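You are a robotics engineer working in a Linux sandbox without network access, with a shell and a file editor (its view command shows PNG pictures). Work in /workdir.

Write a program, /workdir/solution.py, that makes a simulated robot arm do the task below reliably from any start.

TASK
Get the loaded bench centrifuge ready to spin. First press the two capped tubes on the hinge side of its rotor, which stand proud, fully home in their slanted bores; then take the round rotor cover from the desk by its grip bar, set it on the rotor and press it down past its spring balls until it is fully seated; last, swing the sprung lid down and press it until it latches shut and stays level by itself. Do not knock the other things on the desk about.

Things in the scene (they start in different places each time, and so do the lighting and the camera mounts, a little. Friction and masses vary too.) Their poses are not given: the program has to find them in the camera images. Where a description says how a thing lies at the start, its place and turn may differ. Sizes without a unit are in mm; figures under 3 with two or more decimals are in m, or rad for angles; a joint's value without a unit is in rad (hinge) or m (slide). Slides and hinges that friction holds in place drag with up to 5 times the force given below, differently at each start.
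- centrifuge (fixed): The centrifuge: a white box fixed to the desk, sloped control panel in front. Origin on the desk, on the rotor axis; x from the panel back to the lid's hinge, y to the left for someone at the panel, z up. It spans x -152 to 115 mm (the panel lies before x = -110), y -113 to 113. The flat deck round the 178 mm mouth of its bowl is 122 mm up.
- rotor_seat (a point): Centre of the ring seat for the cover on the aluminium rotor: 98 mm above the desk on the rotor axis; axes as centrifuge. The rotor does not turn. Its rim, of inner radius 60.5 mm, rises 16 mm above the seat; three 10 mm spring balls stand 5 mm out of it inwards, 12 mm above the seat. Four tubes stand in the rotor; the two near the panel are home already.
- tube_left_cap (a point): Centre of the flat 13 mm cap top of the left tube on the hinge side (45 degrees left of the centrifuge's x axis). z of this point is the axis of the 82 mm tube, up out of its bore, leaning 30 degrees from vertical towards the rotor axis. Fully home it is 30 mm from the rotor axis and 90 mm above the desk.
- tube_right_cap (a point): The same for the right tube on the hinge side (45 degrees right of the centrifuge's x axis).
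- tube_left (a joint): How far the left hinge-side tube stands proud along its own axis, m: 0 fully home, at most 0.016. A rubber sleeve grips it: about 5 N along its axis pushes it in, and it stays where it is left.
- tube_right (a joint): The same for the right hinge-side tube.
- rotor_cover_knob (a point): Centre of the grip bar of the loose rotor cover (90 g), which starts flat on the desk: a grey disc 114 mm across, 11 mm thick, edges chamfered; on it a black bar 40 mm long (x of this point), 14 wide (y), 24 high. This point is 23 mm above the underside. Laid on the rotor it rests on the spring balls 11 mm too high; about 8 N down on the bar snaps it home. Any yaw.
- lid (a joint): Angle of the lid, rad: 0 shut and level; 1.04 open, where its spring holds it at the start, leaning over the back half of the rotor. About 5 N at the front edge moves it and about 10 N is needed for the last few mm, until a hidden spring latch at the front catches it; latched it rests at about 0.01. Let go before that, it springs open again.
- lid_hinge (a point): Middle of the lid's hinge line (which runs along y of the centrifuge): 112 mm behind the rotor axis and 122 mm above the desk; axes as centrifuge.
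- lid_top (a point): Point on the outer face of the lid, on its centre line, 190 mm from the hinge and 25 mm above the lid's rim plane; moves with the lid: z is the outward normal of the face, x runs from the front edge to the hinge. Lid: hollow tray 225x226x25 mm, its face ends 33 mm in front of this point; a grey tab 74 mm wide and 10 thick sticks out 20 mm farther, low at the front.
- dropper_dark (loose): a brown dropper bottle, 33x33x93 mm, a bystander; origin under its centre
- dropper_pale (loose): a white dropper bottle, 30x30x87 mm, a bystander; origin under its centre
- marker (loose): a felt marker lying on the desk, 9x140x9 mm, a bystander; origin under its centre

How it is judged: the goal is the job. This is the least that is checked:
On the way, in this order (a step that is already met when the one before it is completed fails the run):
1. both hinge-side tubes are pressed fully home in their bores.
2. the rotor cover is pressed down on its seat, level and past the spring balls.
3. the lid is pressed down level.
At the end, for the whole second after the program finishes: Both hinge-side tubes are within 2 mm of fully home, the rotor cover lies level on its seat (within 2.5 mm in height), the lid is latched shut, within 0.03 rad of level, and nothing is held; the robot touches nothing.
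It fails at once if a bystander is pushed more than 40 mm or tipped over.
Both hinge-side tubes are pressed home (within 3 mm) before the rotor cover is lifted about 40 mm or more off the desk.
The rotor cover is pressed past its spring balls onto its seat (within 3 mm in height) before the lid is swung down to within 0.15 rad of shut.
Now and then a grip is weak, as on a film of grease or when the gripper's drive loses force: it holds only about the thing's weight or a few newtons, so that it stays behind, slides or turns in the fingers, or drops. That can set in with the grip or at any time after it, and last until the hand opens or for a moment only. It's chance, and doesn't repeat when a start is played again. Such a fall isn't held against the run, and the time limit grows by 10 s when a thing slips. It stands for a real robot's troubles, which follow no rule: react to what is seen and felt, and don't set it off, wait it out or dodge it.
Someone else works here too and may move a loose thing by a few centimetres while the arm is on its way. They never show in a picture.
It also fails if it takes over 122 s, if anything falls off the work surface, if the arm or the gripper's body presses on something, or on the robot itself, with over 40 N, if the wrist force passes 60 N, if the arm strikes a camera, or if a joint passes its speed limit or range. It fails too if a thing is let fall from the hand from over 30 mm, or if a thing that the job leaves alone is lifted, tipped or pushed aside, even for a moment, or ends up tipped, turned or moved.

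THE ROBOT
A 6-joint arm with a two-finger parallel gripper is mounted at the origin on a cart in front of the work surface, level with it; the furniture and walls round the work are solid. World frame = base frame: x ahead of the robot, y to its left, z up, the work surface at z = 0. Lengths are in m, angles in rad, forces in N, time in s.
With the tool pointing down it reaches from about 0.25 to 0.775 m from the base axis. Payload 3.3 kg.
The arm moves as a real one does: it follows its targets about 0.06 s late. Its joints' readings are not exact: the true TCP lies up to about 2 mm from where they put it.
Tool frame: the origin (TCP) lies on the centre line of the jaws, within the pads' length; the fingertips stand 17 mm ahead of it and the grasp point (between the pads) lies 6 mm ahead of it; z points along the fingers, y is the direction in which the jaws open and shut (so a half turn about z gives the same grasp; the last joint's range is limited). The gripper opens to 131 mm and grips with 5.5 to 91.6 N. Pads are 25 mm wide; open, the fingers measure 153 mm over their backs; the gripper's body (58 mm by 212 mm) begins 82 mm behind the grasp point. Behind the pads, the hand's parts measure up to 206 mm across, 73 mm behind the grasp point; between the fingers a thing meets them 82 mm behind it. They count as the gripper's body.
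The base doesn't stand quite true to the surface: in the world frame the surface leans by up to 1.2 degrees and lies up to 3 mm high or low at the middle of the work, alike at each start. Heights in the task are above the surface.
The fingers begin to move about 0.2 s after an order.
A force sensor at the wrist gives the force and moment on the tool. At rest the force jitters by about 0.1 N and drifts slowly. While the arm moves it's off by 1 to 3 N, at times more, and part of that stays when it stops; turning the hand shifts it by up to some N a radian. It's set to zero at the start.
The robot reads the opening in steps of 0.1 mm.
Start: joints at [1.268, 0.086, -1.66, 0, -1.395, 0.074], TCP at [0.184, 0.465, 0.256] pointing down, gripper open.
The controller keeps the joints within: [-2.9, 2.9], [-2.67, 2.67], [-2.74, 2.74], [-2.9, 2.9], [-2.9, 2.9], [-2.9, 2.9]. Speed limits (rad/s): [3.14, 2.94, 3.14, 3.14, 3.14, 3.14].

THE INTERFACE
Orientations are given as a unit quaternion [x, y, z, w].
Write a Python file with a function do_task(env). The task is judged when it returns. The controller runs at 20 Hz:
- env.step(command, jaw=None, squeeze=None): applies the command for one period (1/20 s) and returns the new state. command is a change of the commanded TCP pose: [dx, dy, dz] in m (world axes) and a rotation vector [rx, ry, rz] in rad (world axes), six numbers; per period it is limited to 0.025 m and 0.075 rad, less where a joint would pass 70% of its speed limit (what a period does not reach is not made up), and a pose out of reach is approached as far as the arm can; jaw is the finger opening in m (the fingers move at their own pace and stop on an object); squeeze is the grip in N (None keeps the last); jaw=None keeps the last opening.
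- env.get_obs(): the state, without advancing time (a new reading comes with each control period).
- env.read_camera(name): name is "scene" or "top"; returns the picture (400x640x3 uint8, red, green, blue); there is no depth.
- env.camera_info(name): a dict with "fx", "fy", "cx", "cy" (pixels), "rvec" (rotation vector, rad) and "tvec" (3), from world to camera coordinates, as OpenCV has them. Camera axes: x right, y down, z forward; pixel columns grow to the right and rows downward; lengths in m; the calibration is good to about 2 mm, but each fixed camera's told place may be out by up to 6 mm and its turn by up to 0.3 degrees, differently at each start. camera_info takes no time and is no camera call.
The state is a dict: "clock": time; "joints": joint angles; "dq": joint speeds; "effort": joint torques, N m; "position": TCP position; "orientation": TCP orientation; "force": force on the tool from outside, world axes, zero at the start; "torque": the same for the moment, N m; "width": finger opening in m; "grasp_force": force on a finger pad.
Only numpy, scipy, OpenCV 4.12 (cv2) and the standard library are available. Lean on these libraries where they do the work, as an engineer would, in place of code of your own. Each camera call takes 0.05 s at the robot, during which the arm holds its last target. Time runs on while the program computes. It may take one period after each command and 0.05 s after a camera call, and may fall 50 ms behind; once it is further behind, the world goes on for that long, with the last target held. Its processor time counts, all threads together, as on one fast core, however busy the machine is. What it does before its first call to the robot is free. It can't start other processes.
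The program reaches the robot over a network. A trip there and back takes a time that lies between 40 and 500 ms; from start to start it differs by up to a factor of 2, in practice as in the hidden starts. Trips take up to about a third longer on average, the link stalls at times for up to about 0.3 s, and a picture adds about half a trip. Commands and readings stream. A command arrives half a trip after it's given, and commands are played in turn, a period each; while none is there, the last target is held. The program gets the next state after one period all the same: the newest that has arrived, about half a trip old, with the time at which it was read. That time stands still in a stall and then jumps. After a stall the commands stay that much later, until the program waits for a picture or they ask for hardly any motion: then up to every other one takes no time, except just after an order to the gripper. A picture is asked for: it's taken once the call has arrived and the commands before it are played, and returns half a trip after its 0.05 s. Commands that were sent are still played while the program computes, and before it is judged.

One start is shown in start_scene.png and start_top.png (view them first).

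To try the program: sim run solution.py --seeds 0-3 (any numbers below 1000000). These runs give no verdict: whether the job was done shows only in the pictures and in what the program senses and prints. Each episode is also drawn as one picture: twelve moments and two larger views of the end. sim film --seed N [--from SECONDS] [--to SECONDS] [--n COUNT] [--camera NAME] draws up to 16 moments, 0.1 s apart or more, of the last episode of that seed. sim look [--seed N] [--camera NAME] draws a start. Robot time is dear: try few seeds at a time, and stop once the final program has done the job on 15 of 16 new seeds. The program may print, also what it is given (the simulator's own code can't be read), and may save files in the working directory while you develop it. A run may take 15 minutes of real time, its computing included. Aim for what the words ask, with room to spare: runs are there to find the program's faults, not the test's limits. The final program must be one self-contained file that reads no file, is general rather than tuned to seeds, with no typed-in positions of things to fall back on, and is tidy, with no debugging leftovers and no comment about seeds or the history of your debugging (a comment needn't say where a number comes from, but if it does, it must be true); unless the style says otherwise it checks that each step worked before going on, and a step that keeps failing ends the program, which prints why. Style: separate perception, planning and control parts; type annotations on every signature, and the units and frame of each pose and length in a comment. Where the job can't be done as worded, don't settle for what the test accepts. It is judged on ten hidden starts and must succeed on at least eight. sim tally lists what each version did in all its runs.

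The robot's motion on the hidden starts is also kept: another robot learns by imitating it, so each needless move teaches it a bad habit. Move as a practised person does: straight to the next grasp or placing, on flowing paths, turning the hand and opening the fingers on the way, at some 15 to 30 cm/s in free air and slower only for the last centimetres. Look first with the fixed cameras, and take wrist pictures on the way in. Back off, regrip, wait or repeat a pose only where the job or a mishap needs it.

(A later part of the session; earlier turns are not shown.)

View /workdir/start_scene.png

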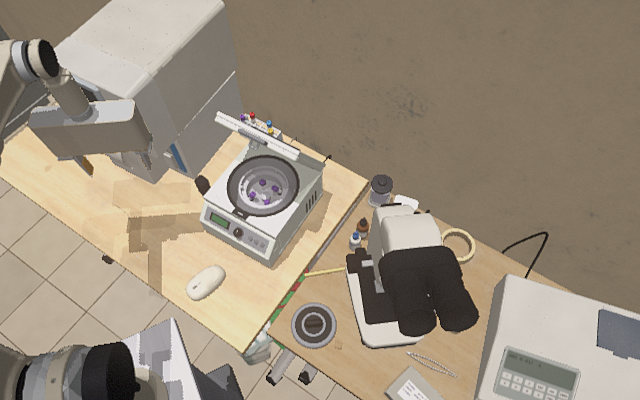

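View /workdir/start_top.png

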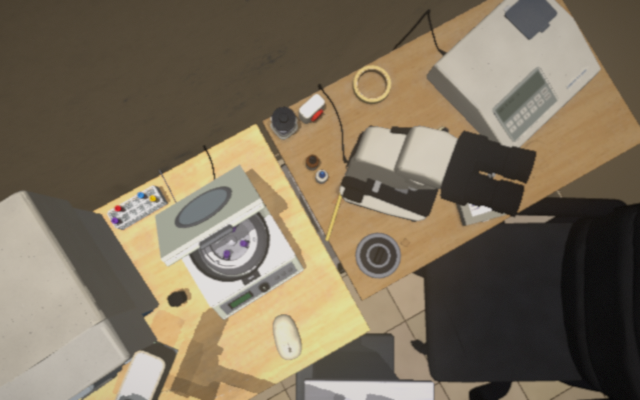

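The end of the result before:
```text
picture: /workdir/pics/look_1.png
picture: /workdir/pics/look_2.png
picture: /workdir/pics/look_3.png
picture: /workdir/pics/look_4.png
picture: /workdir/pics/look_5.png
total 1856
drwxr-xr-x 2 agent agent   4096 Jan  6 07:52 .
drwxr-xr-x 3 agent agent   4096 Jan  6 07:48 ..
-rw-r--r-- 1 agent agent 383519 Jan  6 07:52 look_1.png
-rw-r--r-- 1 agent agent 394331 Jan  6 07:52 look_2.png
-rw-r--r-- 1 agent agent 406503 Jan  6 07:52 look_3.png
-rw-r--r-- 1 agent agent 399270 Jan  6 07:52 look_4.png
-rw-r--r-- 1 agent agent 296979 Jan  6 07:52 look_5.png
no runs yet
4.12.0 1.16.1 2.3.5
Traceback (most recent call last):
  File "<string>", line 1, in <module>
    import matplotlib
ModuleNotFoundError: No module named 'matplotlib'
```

```bash
cd /workdir; mkdir -p data; cat > grab.py <<'E'
import numpy as np, cv2, pickle, time, os
def do_task(env):
    o=env.get_obs()
    d={'obs':o}
    for n in ('scene','top'):
        d[n]=[env.read_camera(n) for _ in range(2)]; d[n+'_info']=env.camera_info(n)
        print(n,d[n+'_info'], env.get_obs()['clock'])
    print(o)
    k=len(os.listdir('/workdir/data'))
    pickle.dump(d,open(f'/workdir/data/g{time.time():.2f}.pkl','wb'))
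E
time sim run grab.py --seeds 0-1; ls data pics
```

```text
seed 0: ran (2.76 s)
  peaks (forces smoothed over 0.04 s; joint_speed as a share of its limit): {'wrist_N': 0.02, 'joint_speed': 0.0}
  printed:
    scene {'fx': 472.0443213087073, 'fy': 472.0443213087073, 'cx': 322.3151487178396, 'cy': 198.97274367113852, 'rvec': array([ 2.56791872, -0.58083392,  0.11647184]), 'tvec': array([-0.43231892,  0.42406964,  1.09651504])} 0.65
    top {'fx': 593.6284582290245, 'fy': 593.6284582290245, 'cx': 307.0248473571869, 'cy': 194.66732945637807, 'rvec': array([ 2.16523729, -2.16112446,  0.09086048]), 'tvec': array([0.18549095, 0.60088053, 1.43717245])} 1.3583
    {'clock': 0.0, 'joints': array([ 1.26800065e+00,  8.65033905e-02, -1.66078583e+00,  1.15788574e-04,
           -1.39519187e+00,  7.39967624e-02]), 'dq': array([ 0.00030254, -0.0002109 , -0.0008687 , -0.00025956, -0.0003348 ,
           -0.00020696]), 'effort': array([-2.89429584e-02, -2.89847925e+01,  2.29270925e+01, -1.05057972e+00,
           -7.07169388e-02,  2.26428304e-02]), 'position': array([0.18386498, 0.46473111, 0.25507161]), 'orientation': array([ 8.27030350e-01,  5.62157096e-01, -3.83353451e-04,  2.31559503e-04]), 'force': array([0., 0., 0.]), 'torque': array([-5.70504880e-05, -8.02718592e-04,  4.85572824e-04]), 'grasp_force': 0.0, 'width': 0.131222}
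seed 1: ran (3.22 s)
  peaks (forces smoothed over 0.04 s; joint_speed as a share of its limit): {'wrist_N': 0.02, 'joint_speed': 0.0}
  printed:
    scene {'fx': 472.0443213087073, 'fy': 472.0443213087073, 'cx': 322.3151487178396, 'cy': 198.97274367113852, 'rvec': array([ 2.56008669, -0.58318262,  0.14264667]), 'tvec': array([-0.45915223,  0.45619672,  1.0751757 ])} 0.8
    top {'fx': 593.6284582290245, 'fy': 593.6284582290245, 'cx': 307.0248473571869, 'cy': 194.66732945637807, 'rvec': array([ 2.15648628, -2.19942651,  0.06907765]), 'tvec': array([0.1797498 , 0.56094869, 1.44792204])} 1.7583
    {'clock': 0.0, 'joints': array([ 1.26800214e+00,  8.65047500e-02, -1.66078790e+00,  1.14312032e-04,
           -1.39519145e+00,  7.40006860e-02]), 'dq': array([-1.20264261e-04,  8.71396568e-05, -7.78520208e-04, -3.05497825e-05,
            8.41717618e-04,  3.26512540e-04]), 'effort': array([-1.66764512e-02, -2.90589680e+01,  2.29550890e+01, -1.04217926e+00,
           -8.20954772e-03,  5.26924184e-02]), 'position': array([0.18386453, 0.46473053, 0.25507004]), 'orientation': array([ 8.27030962e-01,  5.62156193e-01, -3.84079240e-04,  2.33065319e-04]), 'force': array([0., 0., 0.]), 'torque': array([0.00930397, 0.00620229, 0.00350584]), 'grasp_force': 0.0, 'width': 0.131222}
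2 run
data:
g1799221964.93.pkl
g1799221965.18.pkl

pics:
look_1.png
look_2.png
look_3.png
look_4.png
look_5.png

real	0m4.751s
user	0m0.020s
sys	0m0.008s
```

```bash
cd /workdir; sed -i 's/^        print(n.*$//; s/^    print(o)//' grab.py; sed -i 's/range(2)/range(1)/' grab.py; sim run grab.py --seeds 2-15 | grep -c ran; i=0; for f in $(ls data/g*.pkl | sort); do mv $f data/s$i.pkl; i=$((i+1)); done
cat > mont.py <<'E'
import pickle,cv2,numpy as np
D=[pickle.load(open(f'data/s{i}.pkl','rb')) for i in range(16)]
for n in('scene','top'):
    for k in range(2):
        ims=[d[n][0][...,::-1] for d in D[8*k:8*k+8]]+[np.zeros((400,640,3),np.uint8)]
        cv2.imwrite(f'm_{n}{k}.png',np.vstack([np.hstack(ims[3*r:3*r+3]) for r in range(3)]))
for d in D:
    for n in('scene','top'):
        i=d[n+'_info'];R=cv2.Rodrigues(i['rvec'])[0];print(n,np.round(-R.T@i['tvec'],3),np.round(R[2],3),end=' ')
    print()
E
python3 mont.py
```

View /workdir/m_scene0.png

View /workdir/m_top0.png

```text
14
scene [ 0.347 -0.349  1.152] [ 0.188  0.454 -0.871] top [0.455 0.164 1.492] [ 0.099  0.015 -0.995] 
scene [ 0.363 -0.331  1.155] [ 0.208  0.455 -0.866] top [0.455 0.153 1.488] [ 0.075  0.01  -0.997] 
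scene [ 0.352 -0.338  1.165] [ 0.193  0.46  -0.867] top [0.456 0.145 1.511] [ 0.082  0.02  -0.996] 
scene [ 0.343 -0.35   1.16 ] [ 0.199  0.448 -0.872] top [0.441 0.145 1.516] [ 0.096  0.02  -0.995] 
scene [ 0.359 -0.327  1.176] [ 0.194  0.432 -0.881] top [0.457 0.152 1.484] [ 0.101  0.008 -0.995] 
scene [ 0.354 -0.321  1.154] [ 0.218  0.454 -0.864] top [0.431 0.151 1.514] [ 0.107  0.013 -0.994] 
scene [ 0.365 -0.322  1.178] [ 0.197  0.444 -0.874] top [0.439 0.133 1.515] [ 0.093  0.022 -0.995] 
scene [ 0.333 -0.342  1.149] [ 0.227  0.453 -0.862] top [0.456 0.162 1.485] [ 0.081 -0.01  -0.997] 
scene [ 0.332 -0.33   1.172] [ 0.235  0.439 -0.867] top [0.43  0.158 1.506] [ 0.111  0.002 -0.994] 
scene [ 0.344 -0.317  1.153] [ 0.197  0.435 -0.879] top [0.429 0.147 1.511] [ 0.11   0.03  -0.993] 
scene [ 0.334 -0.328  1.151] [ 0.226  0.444 -0.867] top [0.444 0.148 1.518] [ 0.092  0.003 -0.996] 
scene [ 0.364 -0.334  1.168] [ 0.174  0.441 -0.88 ] top [0.436 0.144 1.517] [ 0.103  0.017 -0.995] 
scene [ 0.335 -0.326  1.173] [ 0.202  0.449 -0.871] top [0.432 0.15  1.486] [ 0.117  0.018 -0.993] 
scene [ 0.352 -0.331  1.154] [ 0.192  0.437 -0.879] top [0.455 0.138 1.494] [ 0.081  0.031 -0.996] 
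scene [ 0.353 -0.334  1.151] [ 0.217  0.46  -0.861] top [0.431 0.148 1.486] [ 0.118  0.022 -0.993] 
scene [ 0.329 -0.336  1.149] [ 0.224  0.444 -0.867] top [0.435 0.136 1.485] [ 0.104  0.033 -0.994]
```

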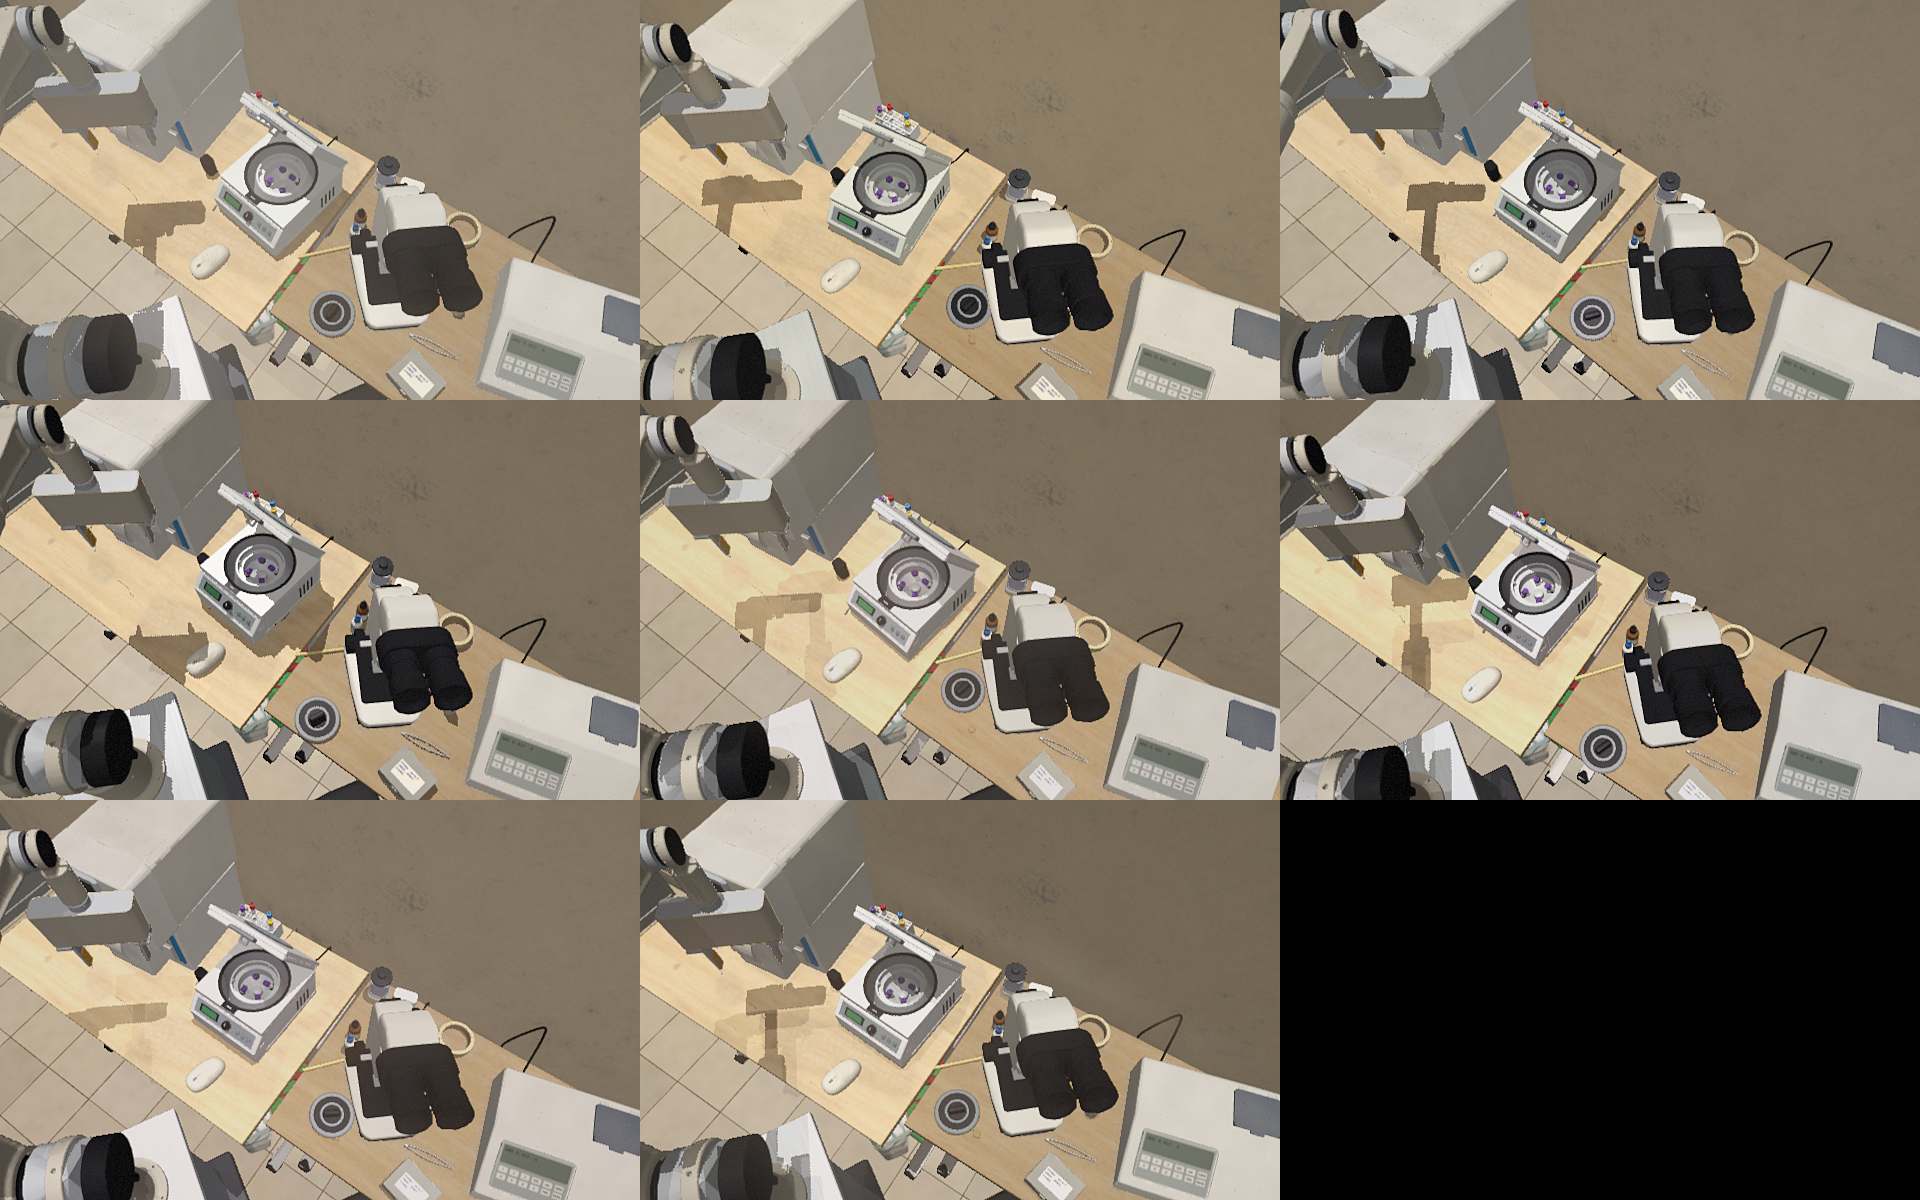

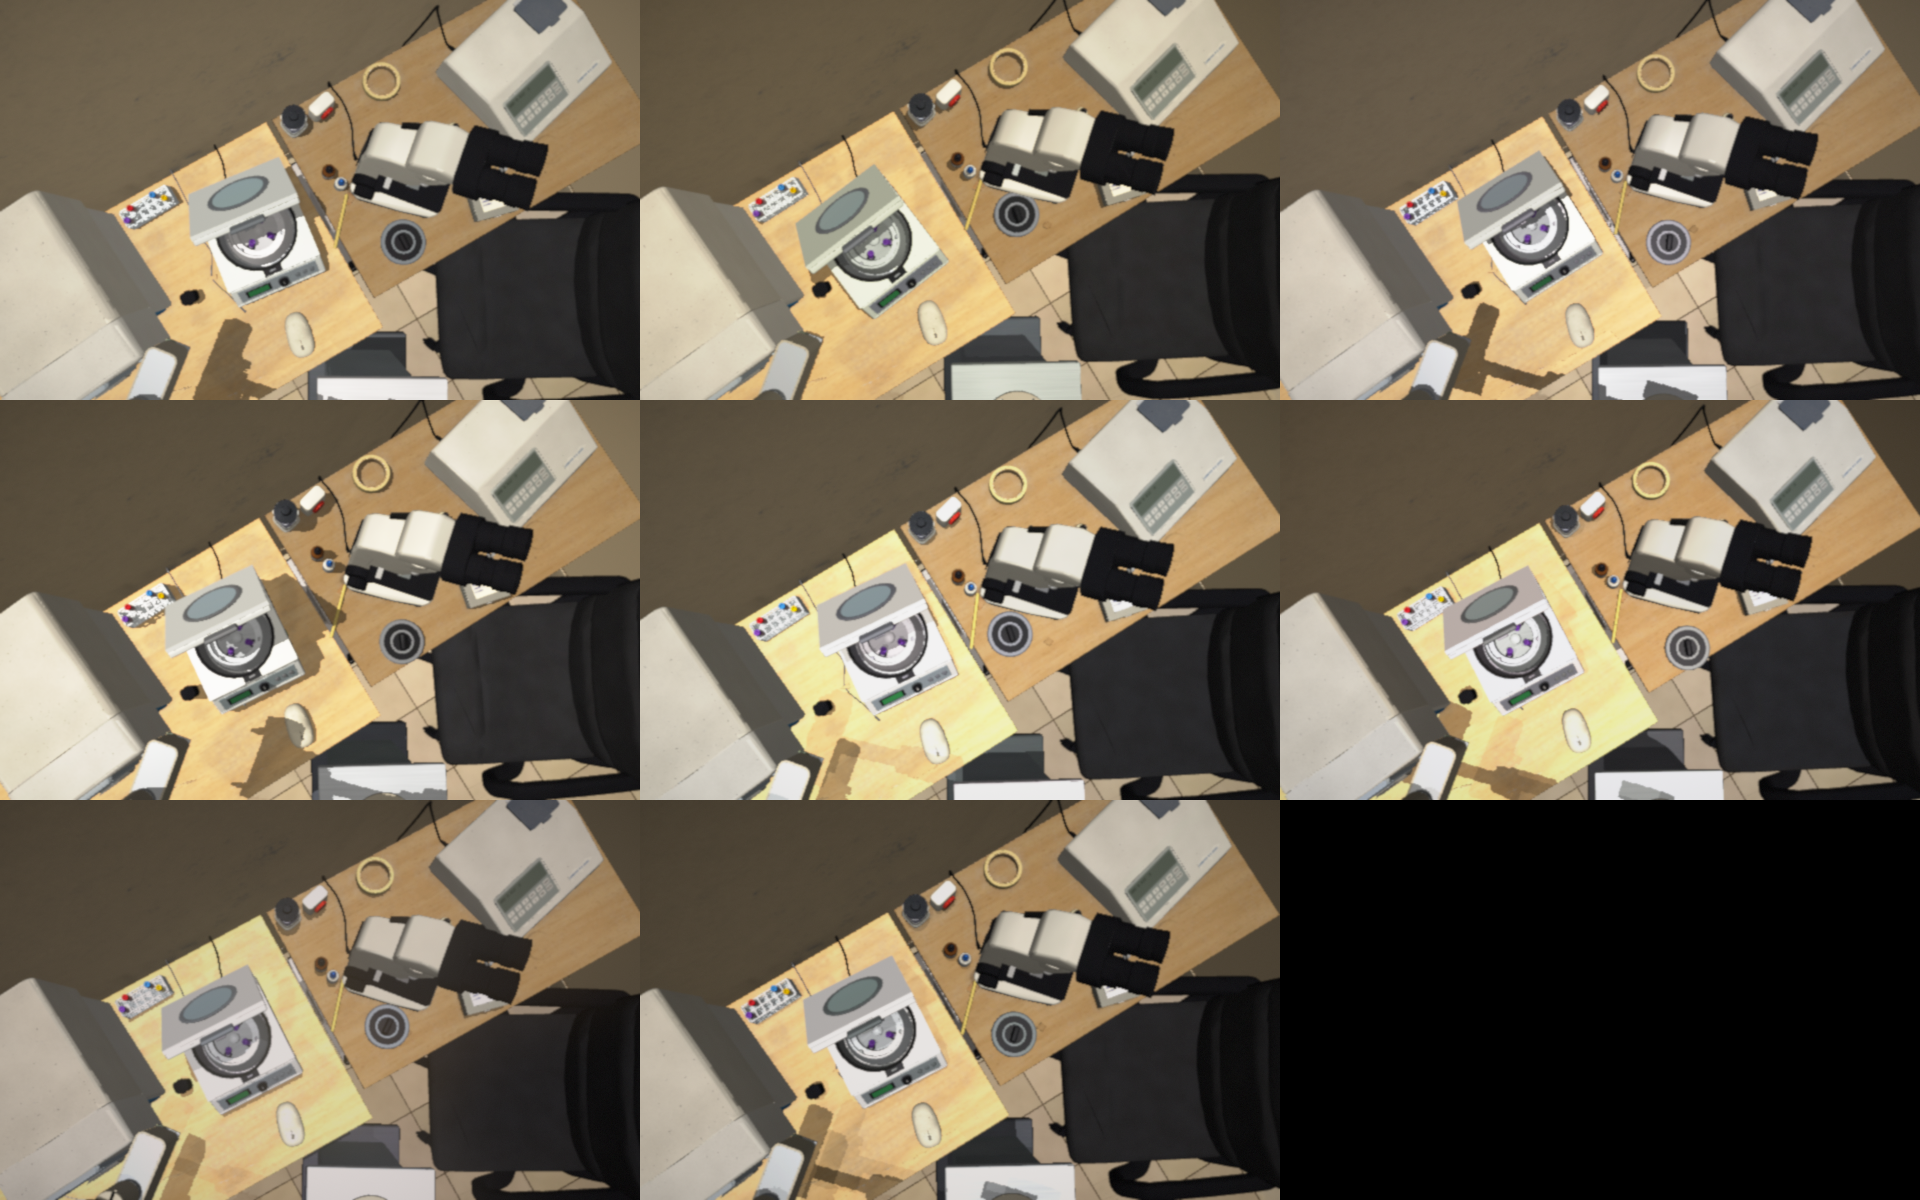

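```bash
cd /workdir; cat > common.py <<'E'
import pickle,cv2,numpy as np
D=[pickle.load(open(f'data/s{i}.pkl','rb')) for i in range(16)]
def proj(i,P):
    R=cv2.Rodrigues(i['rvec'])[0];Q=np.asarray(P,float)@R.T+i['tvec']
    return np.stack([i['fx']*Q[...,0]/Q[...,2]+i['cx'],i['fy']*Q[...,1]/Q[...,2]+i['cy']],-1)
def back(i,uv,z):
    R=cv2.Rodrigues(i['rvec'])[0];c=-R.T@i['tvec'];d=R.T@np.array([(uv[0]-i['cx'])/i['fx'],(uv[1]-i['cy'])/i['fy'],1]);return c+d*(z-c[2])/d[2]
def crop(im,x,y,w,h,k): return cv2.resize(im[y:y+h,x:x+w,::-1],None,fx=k,fy=k,interpolation=cv2.INTER_CUBIC)
E
python3 -c "
from common import *
cv2.imwrite('z.png',np.vstack([np.hstack([crop(D[s]['scene'][0],180,85,190,190,5),crop(D[s]['top'][0],150,140,190,190,5)]) for s in(0,2)]))
print(back(D[0]['scene_info'],(281,173),.122),back(D[0]['top_info'],(256,238),.122),back(D[0]['top_info'],(403,242),.011),back(D[0]['scene_info'],(332,313),.011))
cv2.imwrite('z2.png',np.vstack([np.hstack([crop(D[s]['scene'][0],280,270,90,90,5) for s in range(4)]),np.hstack([crop(D[s]['top'][0],345,185,90,90,5) for s in range(4)])]))
"
```

View /workdir/z.png

View /workdir/z2.png

```text
[0.50555057 0.30481683 0.122     ] [0.49092198 0.30265437 0.122     ] [ 0.48475015 -0.05161853  0.011     ] [ 0.4787786  -0.05381926  0.011     ]
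```

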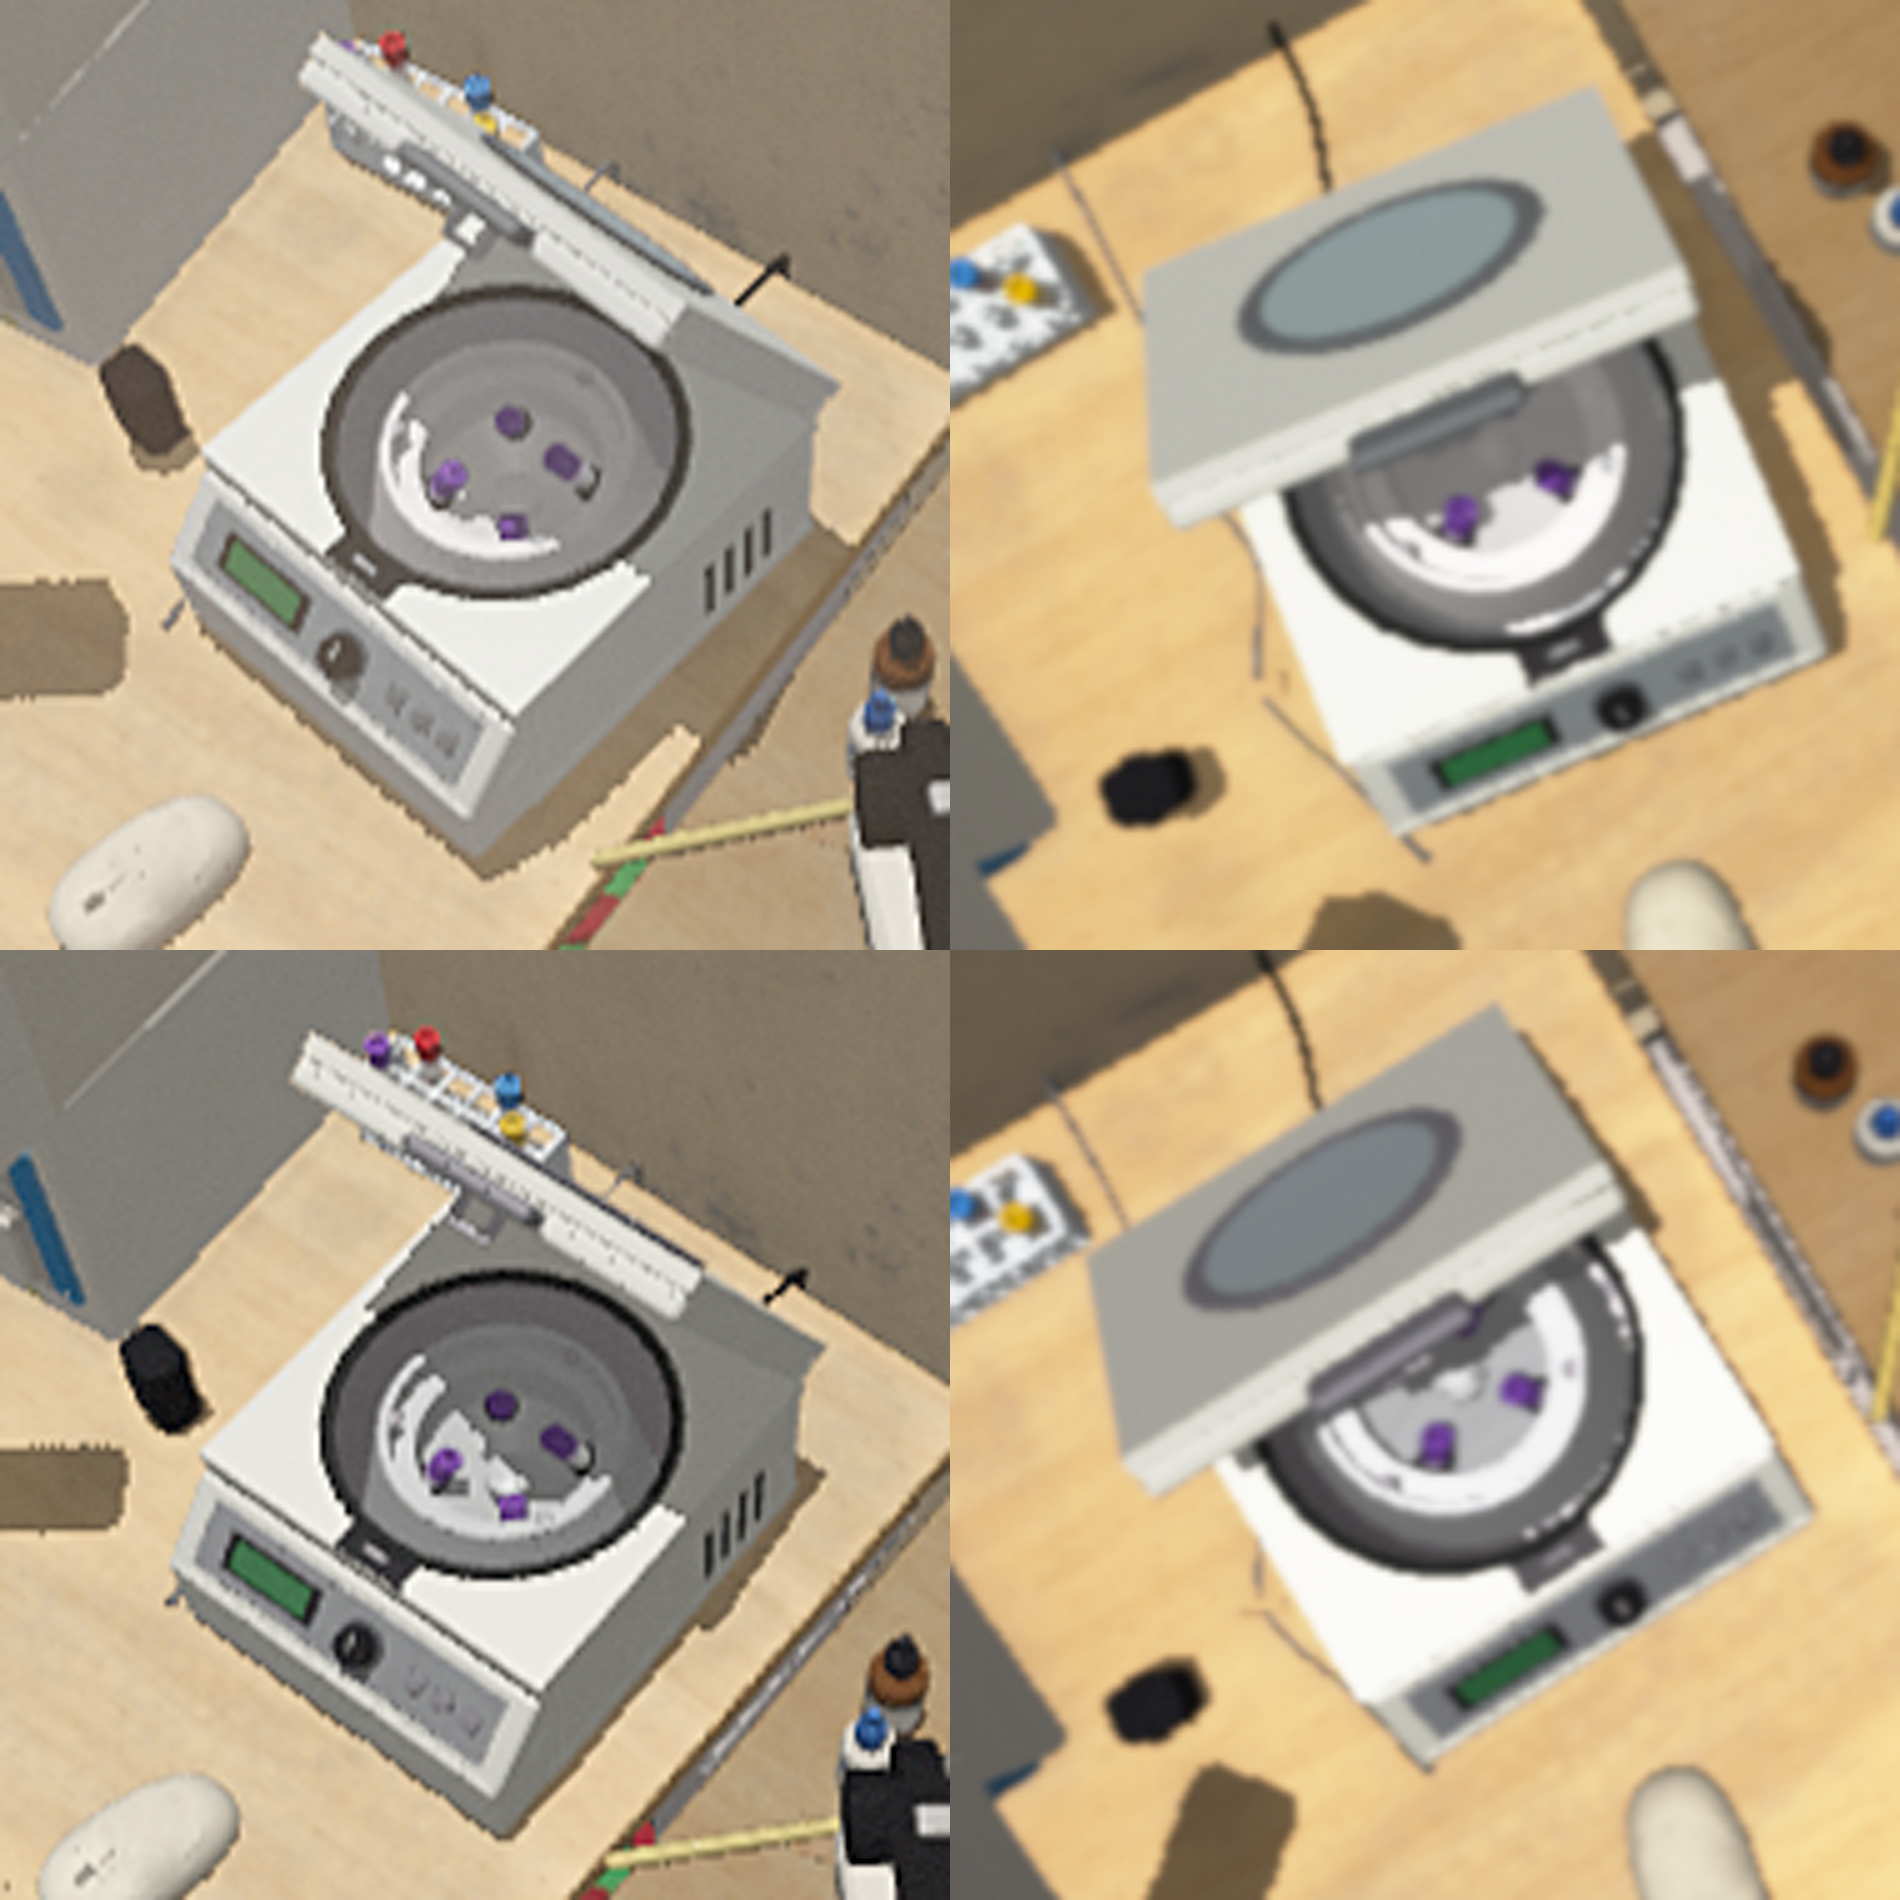

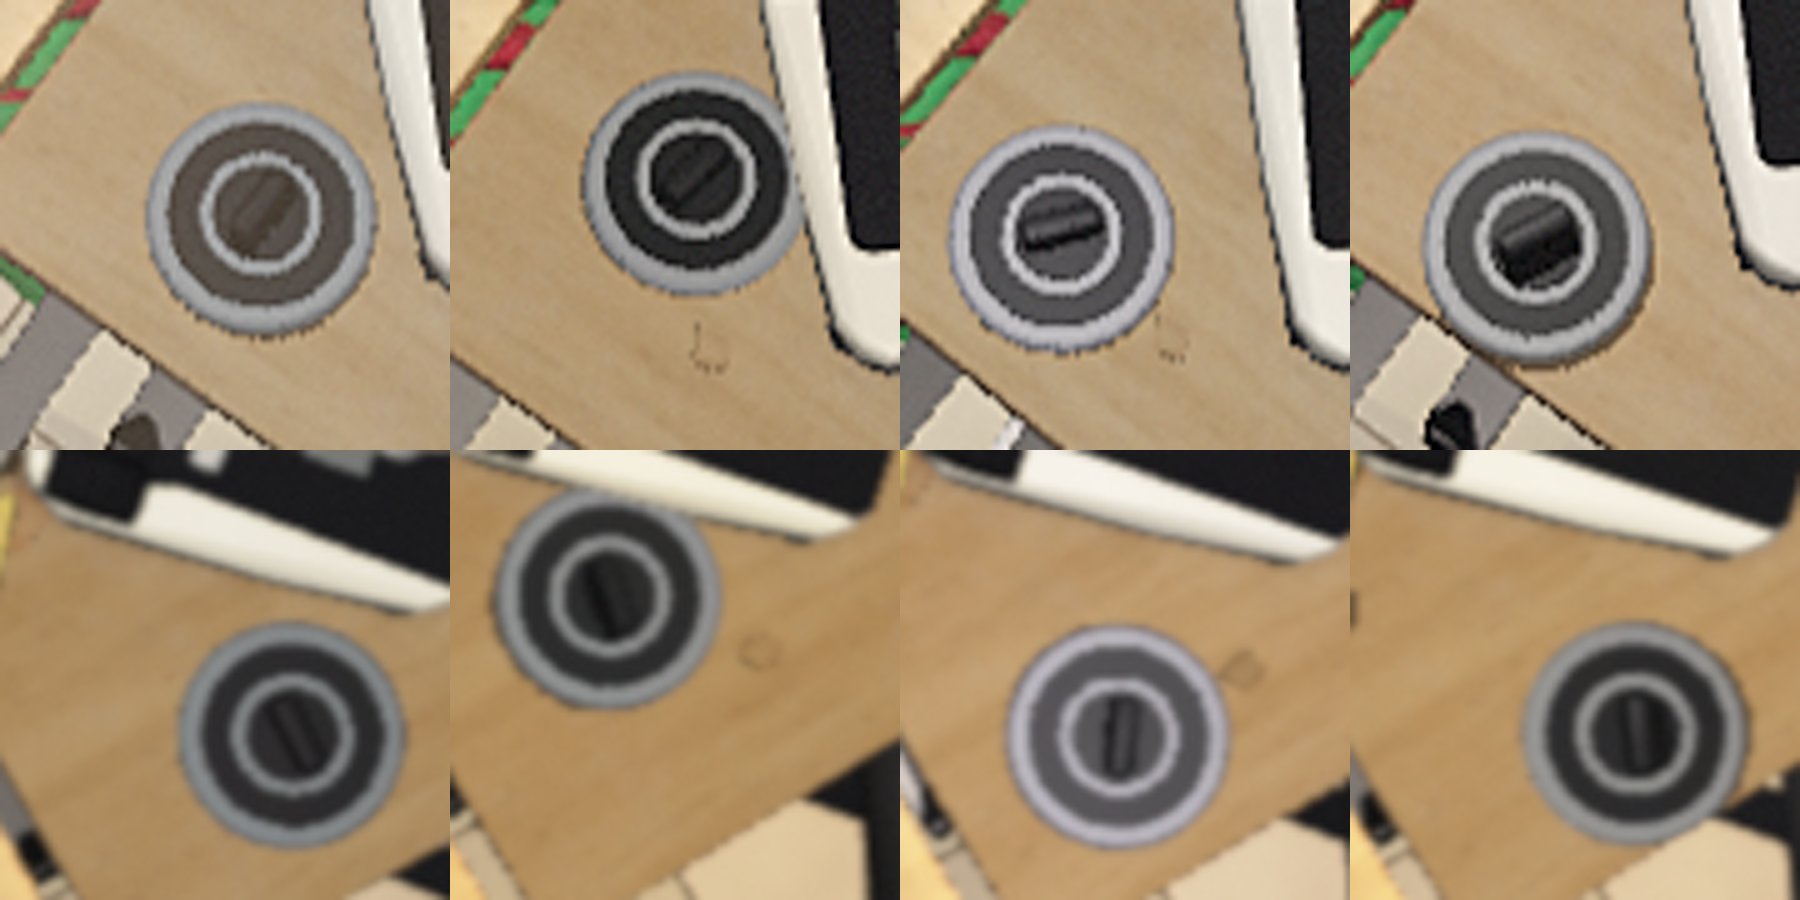

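```bash
cd /workdir; cat >> common.py <<'E'
def rect(im,i,c,z,half,res,yaw=0):
    n=int(round(half/res));a=np.arange(-n,n+1)*res
    X,Y=np.meshgrid(a,-a);cs,sn=np.cos(yaw),np.sin(yaw)
    P=np.stack([c[0]+cs*X-sn*Y,c[1]+sn*X+cs*Y,np.full_like(X,z)],-1)
    uv=proj(i,P).astype(np.float32)
    return cv2.remap(im,uv[...,0],uv[...,1],cv2.INTER_CUBIC)
def rings(im,i,c,z,rads,nang=120):
    a=np.linspace(0,2*np.pi,nang,endpoint=False)
    P=np.stack([c[0]+rads[:,None]*np.cos(a),c[1]+rads[:,None]*np.sin(a),np.full((len(rads),nang),z)],-1)
    uv=proj(i,P).astype(np.float32)
    return cv2.remap(im,uv[...,0],uv[...,1],cv2.INTER_LINEAR)
E
cat > p1.py <<'E'
from common import *
from scipy.optimize import minimize
def g(im): return np.log(im.astype(np.float32).mean(2)+10)
def find(im,i,z,prof,c0):
    res=.002;G=rect(g(im),i,c0,z,.3,res)
    n=int(.11/res);a=np.arange(-n,n+1)*res;r=np.hypot(*np.meshgrid(a,a))
    K=prof(r).astype(np.float32)
    S=cv2.filter2D(G,-1,K);y,x=np.unravel_index(S.argmax(),S.shape)
    c=np.array([c0[0]+(x-150)*res,c0[1]-(y-150)*res])
    rr=np.arange(0,.11,.0005);w=prof(rr)*rr;gi=g(im)
    o=minimize(lambda p:-(rings(gi,i,p/1e3,z,rr).mean(1)@w),c*1e3,method='Nelder-Mead',options=dict(initial_simplex=c*1e3+np.array([[0,0],[2,0],[0,2]]),xatol=.05))
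    return o.x/1e3
def band(r,r0,s): 
    t=(r-r0)/s;return (t*t-1)*np.exp(-t*t/2)
out=[];PR=[];PC=[]
for s,d in enumerate(D):
    row=[]
    for n in('scene','top'):
        row.append(find(d[n][0],d[n+'_info'],.122,lambda r:band(r,.090,.003),(.5,.3)))
    for n in('scene','top'):
        row.append(find(d[n][0],d[n+'_info'],.011,lambda r:-band(r,.028,.003)-.3*band(r,.053,.004),(.45,-.1)))
    out.append(row);row=np.array(row)*1e3
    print(s,row.round(1).tolist(),(row[0]-row[1]).round(1),(row[2]-row[3]).round(1))
    PR.append([np.median(rings(d[n][0].mean(2).astype('f4'),d[n+'_info'],row[k]/1e3,.122,np.arange(.08,.1,.001)),1) for k,n in enumerate(('scene','top'))])
    PC.append([np.median(rings(d[n][0].mean(2).astype('f4'),d[n+'_info'],row[k+2]/1e3,.011,np.arange(.0,.066,.001)),1) for k,n in enumerate(('scene','top'))])
print(np.mean(PR,0).round());print(np.mean(PC,0).round())
np.save('c.npy',out)
ims=[]
for s in (0,1,2):
    d=D[s];ims.append(np.vstack([rect(d[n][0],d[n+'_info'],out[s][k],.122,.16,.0005)[...,::-1] for k,n in enumerate(('scene','top'))]))
cv2.imwrite('z.png',np.hstack(ims))
ims=[]
for s in range(16):
    d=D[s];ims.append(np.vstack([np.clip(rect(d[n][0],d[n+'_info'],out[s][k+2],.011,.035,.0003)[...,::-1]*2.,0,255) for k,n in enumerate(('scene','top'))]))
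cv2.imwrite('z2.png',np.vstack([np.hstack(ims[:8]),np.hstack(ims[8:])]))
E
python3 p1.py
```

View /workdir/z.png

View /workdir/z2.png

```text
0 [[505.7, 305.2], [509.9, 302.4], [734.8, -358.1], [486.1, -51.8]] [-4.3  2.8] [ 248.7 -306.3]
1 [[464.2, 339.7], [455.7, 344.9], [521.4, -11.2], [514.6, -3.2]] [ 8.5 -5.2] [ 6.8 -8. ]
2 [[504.5, 313.7], [502.7, 309.3], [751.6, -316.7], [458.1, -28.4]] [1.9 4.4] [ 293.5 -288.3]
3 [[474.3, 352.8], [480.5, 347.9], [453.8, -55.8], [460.9, -59.3]] [-6.2  4.9] [-7.1  3.5]
4 [[502.2, 303.2], [503.1, 304.0], [738.9, -354.7], [504.9, 11.8]] [-0.9 -0.8] [ 234.  -366.5]
5 [[485.2, 347.0], [483.5, 347.4], [749.7, -329.8], [454.3, -79.5]] [ 1.7 -0.4] [ 295.3 -250.2]
6 [[466.8, 345.8], [464.2, 339.2], [506.7, -34.0], [504.9, -38.0]] [2.5 6.6] [1.8 4. ]
7 [[485.5, 317.0], [488.6, 314.9], [757.9, -370.5], [476.4, -17.3]] [-3.1  2.1] [ 281.5 -353.3]
8 [[496.8, 321.8], [488.6, 321.2], [749.4, -357.8], [460.9, -77.4]] [8.2 0.6] [ 288.4 -280.5]
9 [[515.9, 330.6], [523.4, 325.7], [470.7, -78.4], [480.0, -79.9]] [-7.5  4.9] [-9.3  1.5]
10 [[550.3, 295.7], [546.2, 292.4], [750.7, -347.5], [501.1, -87.9]] [4.1 3.3] [ 249.6 -259.7]
11 [[510.5, 321.4], [509.5, 328.6], [503.2, -23.4], [501.7, -14.9]] [ 1.  -7.2] [ 1.5 -8.5]
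12 [[463.8, 316.0], [461.9, 316.4], [450.8, -7.7], [449.8, -4.9]] [ 1.9 -0.5] [ 1.1 -2.8]
13 [[484.3, 342.4], [487.4, 342.7], [453.9, -7.5], [459.4, -5.5]] [-3.1 -0.3] [-5.5 -2. ]
14 [[501.3, 341.6], [499.2, 341.4], [761.3, -334.2], [524.8, -63.2]] [2.1 0.2] [ 236.5 -270.9]
15 [[498.9, 309.6], [495.8, 312.3], [510.0, -51.3], [510.0, -46.4]] [ 3.1 -2.7] [-0.  -4.9]
[[104. 104. 105. 105. 105. 104. 100.  92.  80.  68.  58.  52.  49.  53.
   64.  85. 117. 150. 172. 185. 195.]
 [117. 118. 118. 118. 118. 116. 110. 102.  89.  76.  71.  82. 102. 126.
  143. 166. 181. 198. 210. 215. 218.]]
[[122. 122. 122. 122. 121. 121. 121. 121. 123. 123. 123. 124. 124. 125.
  125. 125. 126. 125. 124. 122. 120. 118. 122. 133. 147. 159. 167. 169.
  164. 153. 137. 121. 110. 106. 106. 107. 107. 108. 107. 107. 106. 105.
  104. 105. 111. 124. 139. 150. 157. 159. 159. 158. 156. 152. 147. 143.
  142. 145. 148. 150. 151. 151. 151. 151. 151. 150.]
 [ 53.  53.  53.  53.  52.  51.  49.  48.  48.  49.  51.  52.  53.  54.
   56.  58.  60.  61.  63.  66.  71.  80.  93. 109. 125. 138. 146. 147.
  142. 130. 115.  99.  85.  75.  69.  67.  66.  65.  65.  66.  67.  69.
   74.  84.  97. 113. 129. 144. 154. 160. 162. 161. 156. 150. 143. 138.
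  137. 138. 141. 144. 147. 149. 150. 151. 152. 152.]]
[ WARN:0@3.327] global loadsave.cpp:1063 imwrite_ Unsupported depth image for selected encoder is fallbacked to CV_8U.
```

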